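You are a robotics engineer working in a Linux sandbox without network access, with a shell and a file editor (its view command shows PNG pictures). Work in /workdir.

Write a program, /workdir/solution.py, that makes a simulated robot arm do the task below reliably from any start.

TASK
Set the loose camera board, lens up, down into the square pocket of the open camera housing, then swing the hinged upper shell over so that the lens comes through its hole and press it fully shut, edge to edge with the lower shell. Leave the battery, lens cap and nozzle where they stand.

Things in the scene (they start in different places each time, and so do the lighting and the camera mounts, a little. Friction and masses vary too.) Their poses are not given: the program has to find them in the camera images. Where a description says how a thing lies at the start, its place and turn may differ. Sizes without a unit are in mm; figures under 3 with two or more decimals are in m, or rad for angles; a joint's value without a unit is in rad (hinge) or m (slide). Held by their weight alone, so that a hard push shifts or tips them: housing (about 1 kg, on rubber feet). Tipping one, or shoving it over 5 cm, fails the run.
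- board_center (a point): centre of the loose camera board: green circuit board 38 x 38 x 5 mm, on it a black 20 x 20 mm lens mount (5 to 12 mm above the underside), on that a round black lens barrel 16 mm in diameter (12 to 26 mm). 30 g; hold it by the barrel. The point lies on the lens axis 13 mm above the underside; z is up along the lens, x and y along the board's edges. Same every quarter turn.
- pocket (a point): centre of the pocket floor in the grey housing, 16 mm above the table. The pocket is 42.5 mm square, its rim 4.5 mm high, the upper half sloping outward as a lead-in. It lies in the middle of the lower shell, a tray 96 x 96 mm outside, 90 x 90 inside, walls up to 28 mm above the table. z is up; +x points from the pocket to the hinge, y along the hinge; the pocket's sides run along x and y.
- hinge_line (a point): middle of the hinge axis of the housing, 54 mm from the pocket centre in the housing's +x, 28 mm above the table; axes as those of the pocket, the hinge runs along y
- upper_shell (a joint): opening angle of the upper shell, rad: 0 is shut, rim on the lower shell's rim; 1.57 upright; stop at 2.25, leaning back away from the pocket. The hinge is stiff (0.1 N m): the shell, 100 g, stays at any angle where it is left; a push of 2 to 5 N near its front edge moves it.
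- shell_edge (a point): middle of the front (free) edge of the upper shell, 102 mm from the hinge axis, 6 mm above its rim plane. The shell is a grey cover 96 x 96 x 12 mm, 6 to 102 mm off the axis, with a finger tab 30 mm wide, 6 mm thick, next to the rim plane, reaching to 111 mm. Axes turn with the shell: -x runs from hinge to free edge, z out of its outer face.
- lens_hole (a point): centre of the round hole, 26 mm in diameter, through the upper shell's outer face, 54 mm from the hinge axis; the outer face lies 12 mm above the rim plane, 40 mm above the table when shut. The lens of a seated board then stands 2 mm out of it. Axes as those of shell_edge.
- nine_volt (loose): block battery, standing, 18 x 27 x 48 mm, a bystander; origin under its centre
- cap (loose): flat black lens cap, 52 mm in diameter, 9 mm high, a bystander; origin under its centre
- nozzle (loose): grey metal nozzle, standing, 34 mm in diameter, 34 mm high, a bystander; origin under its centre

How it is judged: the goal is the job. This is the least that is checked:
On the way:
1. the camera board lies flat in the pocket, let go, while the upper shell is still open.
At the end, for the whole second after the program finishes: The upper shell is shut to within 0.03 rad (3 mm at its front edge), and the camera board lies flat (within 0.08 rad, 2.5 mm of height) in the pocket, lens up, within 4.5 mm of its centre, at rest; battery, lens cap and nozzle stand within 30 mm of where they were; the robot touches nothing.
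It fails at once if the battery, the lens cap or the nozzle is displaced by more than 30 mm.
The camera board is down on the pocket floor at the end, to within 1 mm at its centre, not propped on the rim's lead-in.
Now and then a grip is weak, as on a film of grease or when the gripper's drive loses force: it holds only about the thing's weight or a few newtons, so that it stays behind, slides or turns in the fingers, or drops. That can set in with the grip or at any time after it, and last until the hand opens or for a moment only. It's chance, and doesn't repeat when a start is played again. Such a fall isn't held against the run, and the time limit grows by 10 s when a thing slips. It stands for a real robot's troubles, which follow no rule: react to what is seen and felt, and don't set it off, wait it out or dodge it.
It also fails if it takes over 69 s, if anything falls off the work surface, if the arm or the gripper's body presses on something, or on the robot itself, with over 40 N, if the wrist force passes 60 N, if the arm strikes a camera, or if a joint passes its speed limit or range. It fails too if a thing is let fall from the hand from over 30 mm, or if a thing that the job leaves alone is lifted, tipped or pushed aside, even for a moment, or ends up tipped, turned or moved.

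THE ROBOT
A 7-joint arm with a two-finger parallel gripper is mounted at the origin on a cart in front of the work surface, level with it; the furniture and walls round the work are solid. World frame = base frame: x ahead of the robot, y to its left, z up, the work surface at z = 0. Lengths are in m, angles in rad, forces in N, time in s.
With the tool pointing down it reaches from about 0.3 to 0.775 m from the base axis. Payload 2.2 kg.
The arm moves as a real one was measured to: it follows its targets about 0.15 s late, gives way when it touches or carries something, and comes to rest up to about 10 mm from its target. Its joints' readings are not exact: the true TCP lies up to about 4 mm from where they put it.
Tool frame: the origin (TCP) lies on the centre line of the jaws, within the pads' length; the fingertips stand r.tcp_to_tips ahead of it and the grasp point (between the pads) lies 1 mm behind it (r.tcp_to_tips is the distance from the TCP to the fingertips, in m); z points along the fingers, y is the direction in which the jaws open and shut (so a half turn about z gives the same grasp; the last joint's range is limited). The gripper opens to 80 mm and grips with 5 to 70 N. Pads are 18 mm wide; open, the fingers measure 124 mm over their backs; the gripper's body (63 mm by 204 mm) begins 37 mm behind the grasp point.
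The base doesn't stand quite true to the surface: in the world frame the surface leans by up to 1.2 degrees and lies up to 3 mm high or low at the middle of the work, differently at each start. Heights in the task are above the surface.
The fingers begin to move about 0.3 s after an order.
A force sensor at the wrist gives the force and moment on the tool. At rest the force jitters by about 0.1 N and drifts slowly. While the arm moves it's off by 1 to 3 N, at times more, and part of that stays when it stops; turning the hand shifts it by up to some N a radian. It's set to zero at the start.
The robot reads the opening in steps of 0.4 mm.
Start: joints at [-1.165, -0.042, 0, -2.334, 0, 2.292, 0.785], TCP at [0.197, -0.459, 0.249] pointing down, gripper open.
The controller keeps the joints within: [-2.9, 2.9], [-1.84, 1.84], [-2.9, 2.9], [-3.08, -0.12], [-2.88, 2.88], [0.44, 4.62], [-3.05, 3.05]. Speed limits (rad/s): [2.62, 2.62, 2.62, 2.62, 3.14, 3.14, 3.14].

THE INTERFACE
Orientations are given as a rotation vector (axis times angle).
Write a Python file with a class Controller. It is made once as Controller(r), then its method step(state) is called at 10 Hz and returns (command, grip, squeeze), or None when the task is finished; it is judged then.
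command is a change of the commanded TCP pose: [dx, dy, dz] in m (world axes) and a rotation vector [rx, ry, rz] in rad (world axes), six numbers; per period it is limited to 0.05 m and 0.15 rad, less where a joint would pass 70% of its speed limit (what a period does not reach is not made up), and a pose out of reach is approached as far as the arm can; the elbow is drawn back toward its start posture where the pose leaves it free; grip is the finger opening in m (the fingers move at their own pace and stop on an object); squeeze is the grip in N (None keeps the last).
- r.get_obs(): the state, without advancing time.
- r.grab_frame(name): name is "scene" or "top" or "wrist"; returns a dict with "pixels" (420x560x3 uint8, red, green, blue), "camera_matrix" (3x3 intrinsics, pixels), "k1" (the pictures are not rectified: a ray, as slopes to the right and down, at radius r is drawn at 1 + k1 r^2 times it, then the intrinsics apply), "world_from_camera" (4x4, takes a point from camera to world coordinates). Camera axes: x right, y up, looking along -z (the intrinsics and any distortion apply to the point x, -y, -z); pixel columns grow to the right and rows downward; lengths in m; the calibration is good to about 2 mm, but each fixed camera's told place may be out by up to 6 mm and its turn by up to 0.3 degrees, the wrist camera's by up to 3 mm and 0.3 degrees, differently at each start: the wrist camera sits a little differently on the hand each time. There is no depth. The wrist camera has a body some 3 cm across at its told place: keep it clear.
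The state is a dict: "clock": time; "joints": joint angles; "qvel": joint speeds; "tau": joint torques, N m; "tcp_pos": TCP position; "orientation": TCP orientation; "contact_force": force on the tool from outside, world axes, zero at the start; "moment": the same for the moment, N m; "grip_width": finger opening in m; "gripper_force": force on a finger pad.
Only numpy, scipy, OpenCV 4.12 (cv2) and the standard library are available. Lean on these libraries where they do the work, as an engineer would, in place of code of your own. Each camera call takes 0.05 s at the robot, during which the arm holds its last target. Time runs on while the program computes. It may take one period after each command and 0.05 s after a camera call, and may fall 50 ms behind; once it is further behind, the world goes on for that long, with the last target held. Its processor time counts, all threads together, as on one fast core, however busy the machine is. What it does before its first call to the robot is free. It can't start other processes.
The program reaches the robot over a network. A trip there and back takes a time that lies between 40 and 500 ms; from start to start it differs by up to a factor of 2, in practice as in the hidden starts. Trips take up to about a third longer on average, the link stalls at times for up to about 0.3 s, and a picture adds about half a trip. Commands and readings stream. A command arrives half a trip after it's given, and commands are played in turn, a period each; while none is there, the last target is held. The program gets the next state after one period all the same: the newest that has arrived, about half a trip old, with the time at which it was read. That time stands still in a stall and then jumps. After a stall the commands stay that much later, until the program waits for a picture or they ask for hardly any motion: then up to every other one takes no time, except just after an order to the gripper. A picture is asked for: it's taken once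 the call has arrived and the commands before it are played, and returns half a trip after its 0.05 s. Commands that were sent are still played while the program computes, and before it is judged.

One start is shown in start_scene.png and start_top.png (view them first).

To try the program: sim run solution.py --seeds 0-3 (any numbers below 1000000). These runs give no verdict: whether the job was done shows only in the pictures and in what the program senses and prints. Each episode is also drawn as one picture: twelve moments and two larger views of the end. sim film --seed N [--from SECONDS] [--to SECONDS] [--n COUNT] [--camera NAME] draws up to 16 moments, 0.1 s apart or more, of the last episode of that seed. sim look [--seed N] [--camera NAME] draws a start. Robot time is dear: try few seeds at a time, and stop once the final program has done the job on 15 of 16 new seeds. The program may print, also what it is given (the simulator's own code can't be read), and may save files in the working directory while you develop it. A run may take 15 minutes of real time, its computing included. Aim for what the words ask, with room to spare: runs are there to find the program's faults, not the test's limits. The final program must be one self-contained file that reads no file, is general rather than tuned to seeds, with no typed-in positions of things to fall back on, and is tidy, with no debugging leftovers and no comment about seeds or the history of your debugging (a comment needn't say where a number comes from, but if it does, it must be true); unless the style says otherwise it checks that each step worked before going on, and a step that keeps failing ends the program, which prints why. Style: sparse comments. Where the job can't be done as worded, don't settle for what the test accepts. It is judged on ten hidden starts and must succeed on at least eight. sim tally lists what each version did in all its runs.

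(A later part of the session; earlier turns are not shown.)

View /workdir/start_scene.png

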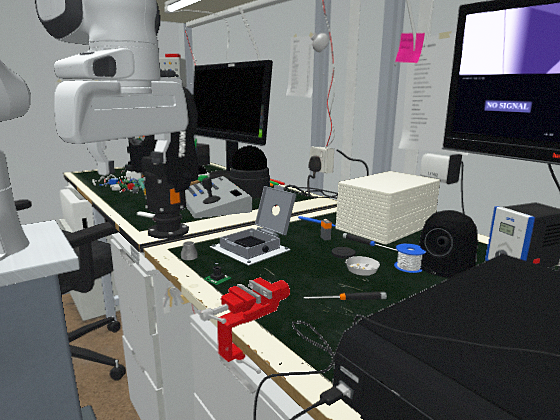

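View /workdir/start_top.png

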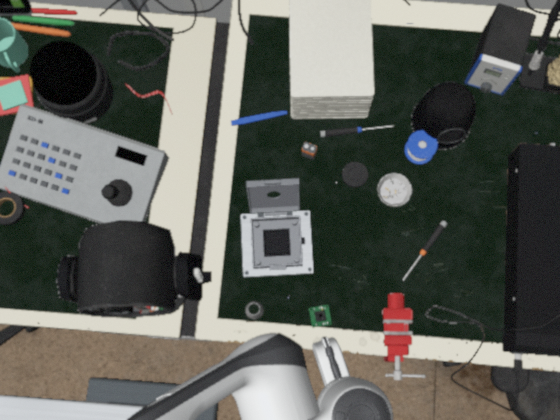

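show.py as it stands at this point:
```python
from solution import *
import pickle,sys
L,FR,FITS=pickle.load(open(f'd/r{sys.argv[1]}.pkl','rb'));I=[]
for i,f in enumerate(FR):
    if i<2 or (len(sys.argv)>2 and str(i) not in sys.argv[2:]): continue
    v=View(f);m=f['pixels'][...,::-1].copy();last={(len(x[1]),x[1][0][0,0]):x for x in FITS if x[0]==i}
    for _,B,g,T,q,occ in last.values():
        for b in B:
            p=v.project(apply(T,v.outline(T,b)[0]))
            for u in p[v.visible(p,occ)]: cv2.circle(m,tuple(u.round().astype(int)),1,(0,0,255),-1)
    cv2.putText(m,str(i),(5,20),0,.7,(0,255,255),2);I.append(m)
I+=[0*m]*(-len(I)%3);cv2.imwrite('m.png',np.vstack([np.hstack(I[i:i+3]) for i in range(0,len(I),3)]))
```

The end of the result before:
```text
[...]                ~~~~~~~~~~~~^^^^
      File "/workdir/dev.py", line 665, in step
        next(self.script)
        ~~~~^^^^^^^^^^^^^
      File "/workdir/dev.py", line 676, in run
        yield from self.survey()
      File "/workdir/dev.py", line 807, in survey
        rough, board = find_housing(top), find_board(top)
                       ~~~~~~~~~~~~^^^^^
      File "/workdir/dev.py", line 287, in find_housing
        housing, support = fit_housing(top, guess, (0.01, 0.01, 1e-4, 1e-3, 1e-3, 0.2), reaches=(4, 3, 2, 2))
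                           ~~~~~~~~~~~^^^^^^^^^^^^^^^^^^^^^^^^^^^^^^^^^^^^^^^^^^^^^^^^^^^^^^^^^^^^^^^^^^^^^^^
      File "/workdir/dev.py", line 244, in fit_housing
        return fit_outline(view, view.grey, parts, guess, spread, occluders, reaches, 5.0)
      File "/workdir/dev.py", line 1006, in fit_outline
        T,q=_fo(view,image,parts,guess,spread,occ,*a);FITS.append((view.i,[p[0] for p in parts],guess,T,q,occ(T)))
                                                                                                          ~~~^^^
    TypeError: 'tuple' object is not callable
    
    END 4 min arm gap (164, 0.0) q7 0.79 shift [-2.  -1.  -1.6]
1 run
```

```bash
cd /workdir; sed -i 's/q,occ(T))/q,list(occ))/' dbg_tail.py; cat solution.py dbg_tail.py > dev.py; sim run dev.py --seeds 5-8 > o.txt; cat > brief.sh <<'E'
grep -E "^seed|peaks|HIT|Trying|Stopped|seated|END|shell|Error|set_jaws.*w (1|2|0)" $1 | grep -v drawn | cut -c1-170
E
sh brief.sh o.txt; grep -E "settle (1.[5-9]|2)" o.txt; grep drawn o.txt
```

```text
seed 5: ran (42.48 s, 1.91 s of it while the program computed)
  peaks (forces smoothed over 0.04 s; joint_speed as a share of its limit): {'wrist_N': 15.49, 'joint_speed': 0.5}
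        shell 2.090 ratio 0.81
        shell 2.102 ratio 0.72
    9.9 set_jaws 0.9s  [ 570. -231.   27.] [ 30.  -5. -99.] err [ 0.4  0.6  0.9  8.2  2.  -5.5] F [ 0.3 -0.8  0.3] w 15.1
    19.4 follow 1.0s HIT [ 388. -359.   40.] [  16.  -28. -146.] err [-1.  -0.1  4.1  5.   2.2  0.7] F [-0.3 -1.5  4.7] w 15.1
    26.0 follow 1.3s HIT [ 388. -359.   36.] [  16.  -28. -146.] err [-2.1  0.   6.3 -2.7  1.1 -4.6] F [-1.5 -1.4  6.2] w 15.1
    37.5 follow 1.6s HIT [ 348. -386.   36.] [  9.   7. -31.] err [-1.7  1.2 13.6 -4.7 15.3 -6.3] F [-2.   0.6  9.7] w 0.4
        shell 0.000 ratio 0.88
    The board is seated and the shell is shut.
    END 8 min arm gap (25, 36.7) q7 2.07 shift [-2.  -1.  -1.6]
seed 6: ran (33.58 s, 1.19 s of it while the program computed)
  peaks (forces smoothed over 0.04 s; joint_speed as a share of its limit): {'wrist_N': 12.89, 'joint_speed': 0.5}
        shell 1.850 ratio 0.82
        shell 1.850 ratio 0.65
    10.0 set_jaws 0.9s  [ 527. -417.   28.] [ -1. -40.  -1.] err [ 0.7 -0.4  0.   2.2  3.8  1.4] F [-0.9 -0.3 -0.5] w 15.1
    18.5 follow 1.2s HIT [ 558. -238.   41.] [ 33. -22.  56.] err [0.4 0.  2.6 8.3 4.9 5.6] F [-2.5 -1.1  3.1] w 15.1
    28.4 follow 1.3s HIT [ 525. -264.   47.] [19. 13. -5.] err [ -0.8  -1.7   9.  -27.    1.3  -5.6] F [-2.4  0.1 11.2] w 0.4
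        shell 0.075 ratio 0.82
    The board is seated and the shell is shut.
    END 6 min arm gap (15, 14.8167) q7 1.40 shift [-0.4 -1.2  2.2]
seed 7: ran (39.68 s, 1.43 s of it while the program computed)
  peaks (forces smoothed over 0.04 s; joint_speed as a share of its limit): {'wrist_N': 13.09, 'joint_speed': 0.48}
        shell 1.922 ratio 0.76
        shell 1.946 ratio 0.62
    Trying again: the board lies otherwise than it seemed
    14.9 set_jaws 0.9s  [ 561. -216.   30.] [ 20.  29. 146.] err [-0.7 -0.1 -0.5  4.6  6.3 -8.5] F [-1.1 -1.4  1.8] w 15.1
    24.4 follow 1.3s HIT [ 389. -312.   38.] [ 12. -34.  19.] err [ 0.7 -0.3  3.8  6.8 -3.3 -3.9] F [-2.7  0.7  4.4] w 15.1
    35.1 follow 1.4s HIT [ 353. -335.   44.] [23.  0. 12.] err [-2.1 -1.2  9.7 -5.  20.9 -9.1] F [-2.9  0.7 10. ] w 0.4
        shell 0.000 ratio 0.85
    The board is seated and the shell is shut.
    END 7 min arm gap (12, 6.9167) q7 2.18 shift [-0.3  0.7  0.7]
seed 8: ran (33.72 s, 1.2 s of it while the program computed)
  peaks (forces smoothed over 0.04 s; joint_speed as a share of its limit): {'wrist_N': 13.22, 'joint_speed': 0.41}
        shell 1.958 ratio 0.80
        shell 1.946 ratio 0.78
    10.4 set_jaws 0.9s  [ 383. -462.   27.] [30. -3. 85.] err [-0.6  0.8  0.6  2.4  6.  -6.9] F [2.7 2.1 0.8] w 15.1
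    19.2 follow 1.3s HIT [ 483. -300.   38.] [ 26. -14.  61.] err [ 0.6  0.   3.1 -2.5  3.7 -8.8] F [1.3 1.3 5. ] w 15.1
    29.1 follow 1.4s HIT [ 458. -334.   43.] [19. 13. 34.] err [  3.4   1.8  11.4  10.1  -6.  -28.6] F [2.4 0.7 9.2] w 0.4
        shell 0.000 ratio 0.85
    The board is seated and the shell is shut.
    END 5 min arm gap (28, 15.8333) q7 1.81 shift [0.6 1.  0.6]
    24.7 settle 1.9s  [ 388. -359.   47.] [  16.  -28. -146.] err [-0.8  0.6  1.3  6.  -3.2  3.1] F [ 0.1 -1.2 -0.2] w 15.1
    16.7 settle 1.5s  [ 483. -300.   54.] [ 26. -14.  61.] err [-2.8  0.8  0.5 -2.8  8.1  0.6] F [2.7 1.5 0.3] w 15.1
seed 5 drawn, picture: /workdir/pics/film_15_5.png
seed 6 drawn, picture: /workdir/pics/film_15_6.png
seed 7 drawn, picture: /workdir/pics/film_15_7.png
seed 8 drawn, picture: /workdir/pics/film_15_8.png
```

```bash
cd /workdir; sed -n '/^seed 5: /,/END/p' o.txt | cut -c1-150; sed -n '/^seed 7: /,/w 15.1/p' o.txt | cut -c1-150; python3 show.py 6 8; python3 -c "
import cv2
cv2.imwrite('m1.png',cv2.resize(cv2.imread('m.png')[60:380,100:460],None,fx=3,fy=3))"; python3 show.py 8
```

View /workdir/pics/film_15_7.png

View /workdir/m1.png

View /workdir/m.png

```text
seed 5: ran (42.48 s, 1.91 s of it while the program computed)
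  peaks (forces smoothed over 0.04 s; joint_speed as a share of its limit): {'wrist_N': 15.49, 'joint_speed': 0.5}
  printed:
        fit 1 H 0.91 [ 379.8 -361.2   -0. ] [-9. -0.  0.] d [ 1.8  0.8 -0. ]
        shell 2.090 ratio 0.81
    2.1 follow 2.1s  [ 393. -399.  214.] [   3.   -1. -115.] err [-17.8   3.1   6.3  -7.1  19.6 109. ] F [2.8 0.3 1.2] w 35.9
        fit 2 H 0.66 [ 380.9 -361.9    0.1] [-8.5 -0.1  0.3] d [ 1.1 -0.8  0.1]
        fit 2 H 0.66 [ 380.9 -361.9    0.1] [-8.5 -0.1  0.4] d [-0.  0. -0.]
        shell 2.102 ratio 0.72
    4.6 follow 2.2s  [ 565. -257.   77.] [  30.   -5. -100.] err [-11.   -1.2  14.6 -72.2  19.6 -30. ] F [ 1.5 -0.9 -0.3] w 35.9
    5.0 settle 0.4s  [ 565. -257.   77.] [  30.   -5. -100.] err [ -3.5  -1.9  -2.3 -39.8  11.6 -13.4] F [ 0.2 -1.   0.2] w 35.9
        fit 3 B 0.96 [ 569.5 -231.4    0.9] [35.4 -0.   0.1] d [-0.5  0.6  0.8]
        fit 3 B 0.95 [ 569.6 -231.2    0.7] [35.4 -0.1  0.6] d [ 0.   0.2 -0.1]
    6.3 follow 1.4s  [ 570. -231.   39.] [  30.   -5. -100.] err [-5.7 -2.2  8.6  6.6 30.5 -2.6] F [ 0.6 -1.4 -0.2] w 35.9
    7.5 settle 1.2s  [ 570. -231.   39.] [  30.   -5. -100.] err [-1.9  0.2  1.   6.2 11.3 -3.2] F [ 0.2 -1.1  0.2] w 35.9
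        fit 4 B 0.84 [ 569.8 -231.     1.1] [35.8  0.1  0.1] d [0.2 0.4 0.3]
        fit 4 B 0.84 [ 569.9 -230.4    0.8] [35.9  0.2  1. ] d [ 0.4  1.  -0.1]
        fit 4 B 0.85 [ 569.9 -230.3    0.7] [35.8  0.1  1.2] d [ 0.4  1.  -0.1]
        fit 4 B 0.83 [ 569.8 -230.6    0.9] [36.1  0.3  0.6] d [0.3 0.7 0. ]
        fit 4 B 0.84 [ 569.8 -230.7    0.9] [36.2  0.4  0.6] d [0.3 0.7 0.1]
        fit 4 B 0.87 [ 570.  -230.2    0.6] [35.4 -0.1  1.5] d [ 0.4  1.2 -0.2]
        fit 4 B 0.84 [ 569.7 -231.     1.1] [36.4  0.5  0.3] d [-0.  0. -0.]
    8.8 follow 1.2s  [ 570. -231.   27.] [ 30.  -5. -99.] err [-1.2  1.2  2.4  7.6  3.9 -6.9] F [ 0.9 -1.   0.4] w 35.9
    9.0 settle 0.2s  [ 570. -231.   27.] [ 30.  -5. -99.] err [-0.2  0.9  0.8  8.6  2.9 -6.1] F [ 0.3 -1.2  0.2] w 35.9
    9.9 set_jaws 0.9s  [ 570. -231.   27.] [ 30.  -5. -99.] err [ 0.4  0.6  0.9  8.2  2.  -5.5] F [ 0.3 -0.8  0.3] w 15.1
    11.1 follow 1.2s  [ 566. -253.   78.] [ 30.  -5. -99.] err [  9.5  -1.1 -10.1 -15.1 -23.7  -3.8] F [ 0.9 -0.7  0.6] w 15.1
    13.2 follow 2.1s  [ 363. -376.   93.] [  18.  -24. -144.] err [ 1.7  5.5  5.6 19.3 64.3 48.2] F [-1.4 -1.9 -2. ] w 15.1
    13.4 settle 0.2s  [ 363. -376.   93.] [  18.  -24. -144.] err [-1.7  2.2 -1.6 23.5 20.1  5.9] F [-0.4 -1.3 -0.6] w 15.1
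        fit 5 B 0.69 [ 362.9 -372.6   65.1] [-8.4  0.9  1.3] d [0.6 0.  0.2]
        fit 5 B 0.69 [ 363.1 -372.5   64.9] [-8.1 -1.   3.1] d [0.7 0.1 0. ]
        fit 5 B 0.68 [ 363.2 -372.4   64.9] [-8.  -1.   3.3] d [ 0.9  0.2 -0. ]
        fit 5 B 0.68 [ 363.1 -372.5   64.9] [-8.  -1.   3.2] d [ 0.8  0.1 -0. ]
        fit 5 B 0.71 [ 364.9 -371.4   64. ] [-8.  -2.2  4. ] d [-3.8 -3.5 -1.9]
        fit 5 B 0.70 [ 364.9 -371.4   64. ] [-8.  -2.3  4.1] d [-3.8 -3.5 -1.9]
        fit 5 B 0.71 [ 364.9 -371.4   64. ] [-7.9 -2.2  4.1] d [-3.8 -3.5 -1.9]
        fit 5 B 0.70 [ 356.9 -375.6   68.7] [-5.2  3.6  2. ] d [0.7 1.8 2.4]
        fit 5 B 0.58 [ 356.6 -377.7   68.6] [-18.6   5.1  -5.1] d [ 0.5 -0.3  2.3]
        fit 5 B 0.65 [ 356.6 -375.9   68.6] [-4.2  3.8  1.1] d [0.5 1.5 2.3]
        fit 5 H 0.81 [ 382.6 -362.3    0.1] [-8.6 -0.1  0.3] d [ 1.7 -0.4 -0. ]
    14.9 follow 1.5s  [ 383. -362.   54.] [  19.  -24. -143.] err [-3.   4.7  4.8 19.9 18.7 -0.2] F [ 0.6 -1.1 -0.6] w 15.1
    15.8 settle 0.9s  [ 383. -362.   54.] [  19.  -24. -143.] err [-0.1  2.9  1.3 13.5  9.3 -3.8] F [ 0.5 -1.4 -0.3] w 15.1
        fit 6 B 0.66 [ 382.3 -359.7   29.2] [-8.6  0.4  1.1] d [0. 0. 0.]
        fit 6 B 0.64 [ 382.4 -359.8   29. ] [-8.3 -1.6  2.7] d [ 0.1 -0.1 -0.2]
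        fit 6 B 0.65 [ 382.4 -359.8   29. ] [-8.5 -1.6  2.6] d [ 0.1 -0.1 -0.2]
        fit 6 B 0.65 [ 382.4 -359.7   29. ] [-8.2 -1.6  2.8] d [ 0.2 -0.  -0.2]
        fit 6 B 0.60 [ 385.5 -357.9   27.4] [-8.5 -3.9  4.3] d [-3.  -2.9 -2.9]
        fit 6 B 0.60 [ 385.4 -358.    27.5] [-8.5 -3.8  4.2] d [-3.2 -3.  -2.8]
        fit 6 B 0.61 [ 385.4 -357.9   27.5] [-8.2 -3.8  4.3] d [-3.1 -2.9 -2.8]
        fit 6 B 0.76 [ 375.4 -363.    33.2] [-5.4  2.8  2.1] d [-0.7  1.4  2.8]
        fit 6 B 0.57 [ 375.8 -364.2   32.8] [-17.4   4.   -3.9] d [-0.2  0.2  2.4]
        fit 6 B 0.76 [ 375.2 -363.1   33.3] [-4.9  2.9  2.3] d [-0.9  1.3  2.9]
        fit 6 H 0.68 [ 381.9 -362.6    1.6] [-8.6 -0.1  0.4] d [-0.7 -0.3  1.5]
    17.2 follow 1.4s  [ 388. -359.   47.] [  16.  -28. -146.] err [ 1.  -1.9  0.8 21.3 18.6 10.3] F [ 1.3 -1.5 -0.1] w 15.1
    18.4 settle 1.2s  [ 388. -359.   47.] [  16.  -28. -146.] err [ 0.7 -0.6 -0.9  9.2  3.4 -0.2] F [-0.1 -1.3  0.1] w 15.1
    19.4 follow 1.0s HIT [ 388. -359.   40.] [  16.  -28. -146.] err [-1.  -0.1  4.1  5.   2.2  0.7] F [-0.3 -1.5  4.7] w 15.1
    20.5 follow 0.9s  [ 388. -359.   52.] [  16.  -28. -146.] err [-1.  -0.7 -7.8  3.6 -2.8 -1. ] F [-2.4 -0.6  0.5] w 15.1
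    21.7 settle 1.2s  [ 388. -359.   52.] [  16.  -28. -146.] err [ 1.6 -2.  -2.7 -1.8 -8.3  3.8] F [ 0.2 -0.9  0.1] w 15.1
        fit 7 B 0.75 [ 384.2 -365.1   27.4] [-8.2 -0.6  0.6] d [0.3 0.  0. ]
        fit 7 B 0.80 [ 384.6 -364.5   27.4] [-8.1 -1.1  2.5] d [0.7 0.6 0. ]
        fit 7 B 0.80 [ 384.7 -364.5   27.4] [-8.3 -1.3  2.6] d [0.8 0.6 0. ]
        fit 7 B 0.80 [ 384.6 -364.6   27.4] [-8.  -1.   2.4] d [0.6 0.5 0. ]
        fit 7 B 0.76 [ 392.  -361.9   23.4] [-9.1 -4.1  1.2] d [ 2.2 -0.7 -3. ]
        fit 7 B 0.78 [ 391.8 -362.1   23.5] [-9.2 -4.   1.1] d [ 2.  -0.9 -2.9]
        fit 7 B 0.75 [ 392.1 -361.9   23.3] [-8.8 -4.1  1.3] d [ 2.3 -0.6 -3. ]
        fit 7 B 0.47 [ 379.6 -367.1   29.3] [-24.8   6.9  -8.8] d [ 1.   1.4 -1.1]
        fit 7 B 0.51 [ 379.4 -367.3   29.4] [-27.2   7.5 -10.2] d [ 0.9  1.2 -1. ]
        fit 7 B 0.56 [ 377.7 -368.5   29.8] [-1.4  6.1 -4.9] d [-0.8  0.  -0.7]
        fit 7 H 0.67 [ 381.9 -362.7    1.6] [-8.5 -0.1  0.5] d [-0.1 -0.   0.1]
    22.8 follow 1.1s  [ 388. -359.   47.] [  16.  -28. -146.] err [-0.2  0.6  1.6  7.9 -3.8  4.4] F [ 0.1 -1.  -0. ] w 15.1
    24.7 settle 1.9s  [ 388. -359.   47.] [  16.  -28. -146.] err [-0.8  0.6  1.3  6.  -3.2  3.1] F [ 0.1 -1.2 -0.2] w 15.1
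    26.0 follow 1.3s HIT [ 388. -359.   36.] [  16.  -28. -146.] err [-2.1  0.   6.3 -2.7  1.1 -4.6] F [-1.5 -1.4  6.2] w 15.1
    27.2 set_jaws 1.0s  [ 388. -359.   36.] [  16.  -28. -146.] err [-1.   1.9  4.2  1.5 -1.2 -6.1] F [ 0.1 -0.9  0.1] w 35.9
    28.3 follow 1.1s  [ 366. -369.   90.] [  16.  -28. -146.] err [ 11.   -6.1  -9.6 -32.4 -24.9  -1.7] F [ 0.4 -0.9  0.1] w 35.9
        fit 8 H 0.71 [ 382.6 -362.4   -0.2] [-8.6 -0.1  0.5] d [ 0.8  0.3 -1.8]
        fit 8 B 0.87 [ 382.9 -361.5   17. ] [-10.4  -0.   -0.1] d [ 2.9  2.5 -2.7]
        fit 8 B 0.89 [ 383.3 -360.9   16.3] [-10.1   0.4   0.7] d [ 0.4  0.6 -0.7]
    31.7 follow 3.2s  [ 524. -413.   92.] [  7.  22. -31.] err [ -2.7   4.7  15.3   6.3 -31.5 -31.1] F [ 1.4 -1.6 -1.5] w 0.4
    31.9 settle 0.2s  [ 524. -413.   92.] [  7.  22. -31.] err [ -3.6   2.2  -1.1   4.  -12.8 -19.4] F [ 0.2 -1.2 -0.5] w 0.4
    35.9 follow 4.0s  [ 348. -386.   58.] [  9.   7. -31.] err [ 3.5 -0.4 10.9 -4.4 16.4 -5.7] F [ 0.8 -0.6  0.6] w 0.4
    37.5 follow 1.6s HIT [ 348. -386.   36.] [  9.   7. -31.] err [-1.7  1.2 13.6 -4.7 15.3 -6.3] F [-2.   0.6  9.7] w 0.4
    38.9 follow 1.2s  [ 353. -392.  106.] [  9.   8. -31.] err [  2.1  -2.6 -14.  -24.1 -19.5   0.1] F [-0.  -0.5  0.3] w 0.4
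    40.2 follow 1.3s  [ 357. -357.  211.] [  0. -23.   0.] err [   3.9   -7.1   -2.6   52.6  100.5 -114.8] F [-0.8 -0.5  0.6] w 0.4
        fit 9 P 0.88 [ 380.7 -363.1    0.3] [-8.6 -0.1  0.5] d [-1.9 -0.7  0.5]
        shell 0.000 ratio 0.88
    The board is seated and the shell is shut.
    END 8 min arm gap (25, 36.7) q7 2.07 shift [-2.  -1.  -1.6]
seed 7: ran (39.68 s, 1.43 s of it while the program computed)
  peaks (forces smoothed over 0.04 s; joint_speed as a share of its limit): {'wrist_N': 13.09, 'joint_speed': 0.48}
  printed:
        fit 1 H 0.91 [ 386.4 -311.    -0. ] [-10.7  -0.    0. ] d [ 0.4  1.  -0. ]
        shell 1.922 ratio 0.76
    2.1 follow 2.1s  [ 391. -372.  209.] [  10.   -5. -115.] err [-18.4  -2.8   6.1 -40.9  14.2 117.2] F [ 2.3  0.1 -1. ] w 35.9
        fit 2 H 0.68 [ 388.8 -309.6    1.5] [-10.4  -0.   -0.1] d [2.3 1.4 1.5]
        fit 2 H 0.69 [ 388.7 -309.7    1.7] [-10.4  -0.   -0.1] d [-0.  -0.1  0.2]
        shell 1.946 ratio 0.62
    6.9 follow 4.6s  [ 555. -234.   78.] [ 28. -10.  70.] err [-15.8  -0.7  13.4   2.6  24.6  12.4] F [-1.2 -0.6 -0.9] w 35.9
    7.8 settle 0.9s  [ 555. -234.   78.] [ 28. -10.  70.] err [-3.9  0.3  2.5  3.9 11.3  6.7] F [-1.6 -0.4 -0.1] w 35.9
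        fit 3 B 0.99 [ 560.5 -217.1    2.8] [26.  -0.1 -0. ] d [0.5 0.9 1.1]
        fit 3 B 1.00 [ 560.6 -217.1    2.9] [25.9 -1.   0. ] d [ 0.1 -0.   0.1]
    Trying again: the board lies otherwise than it seemed
        fit 4 B 1.00 [ 560.4 -217.1    2.8] [26.1 -0.1 -0. ] d [0.4 0.9 1.1]
        fit 4 B 1.00 [ 560.6 -217.     2.8] [26.1 -1.4  0.4] d [0.1 0.  0. ]
        fit 4 B 1.00 [ 560.5 -217.1    3.6] [26.1 -0.1 -0. ] d [ -1.5  -1.1 -18.1]
        fit 4 B 1.00 [ 560.6 -217.1    3. ] [26.1 -1.5  0.3] d [ 0.1  0.  -0.6]
    10.5 follow 2.2s  [ 582. -231.   78.] [ 20.  29. 146.] err [  -3.7    5.2    9.6   24.4  -77.1 -118.1] F [-0.6 -1.9 -0.9] w 35.9
    10.9 settle 0.4s  [ 582. -231.   78.] [ 20.  29. 146.] err [  1.4   0.4  -0.5   8.  -26.2 -21.9] F [-0.9 -1.1  0.2] w 35.9
        fit 5 B 0.95 [ 561.2 -216.2    3.4] [26.  -0.1  0. ] d [-0.8 -0.2  0.6]
        fit 5 B 0.97 [ 561.3 -216.1    3.4] [26.1 -1.2  0.6] d [0.1 0.1 0. ]
    12.2 follow 1.3s  [ 561. -216.   41.] [ 20.  29. 146.] err [ 6.9 -5.2 10.7  4.3 17.3 -7.9] F [-0.4 -0.8  0.5] w 35.9
    12.5 settle 0.3s  [ 561. -216.   41.] [ 20.  29. 146.] err [ 1.9 -1.6 -1.5  5.7 17.5 -8. ] F [-1.4 -1.3 -0.3] w 35.9
        fit 6 B 0.95 [ 561.2 -216.3    3.8] [26.  -0.3  0.2] d [ 0.  -0.1  0.4]
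        fit 6 B 0.96 [ 561.3 -216.2    3.9] [26.1 -1.1  0.8] d [0.1 0.1 0.1]
    13.8 follow 1.3s  [ 561. -216.   30.] [ 20.  29. 146.] err [-0.7 -0.1  0.5  5.4  9.3 -8.1] F [-0.8 -1.3 -0.4] w 35.9
    14.0 settle 0.2s  [ 561. -216.   30.] [ 20.  29. 146.] err [-0.9  0.1 -0.7  5.   8.  -8. ] F [-0.9 -1.1 -0.5] w 35.9
    14.9 set_jaws 0.9s  [ 561. -216.   30.] [ 20.  29. 146.] err [-0.7 -0.1 -0.5  4.6  6.3 -8.5] F [-1.1 -1.4  1.8] w 15.1
```

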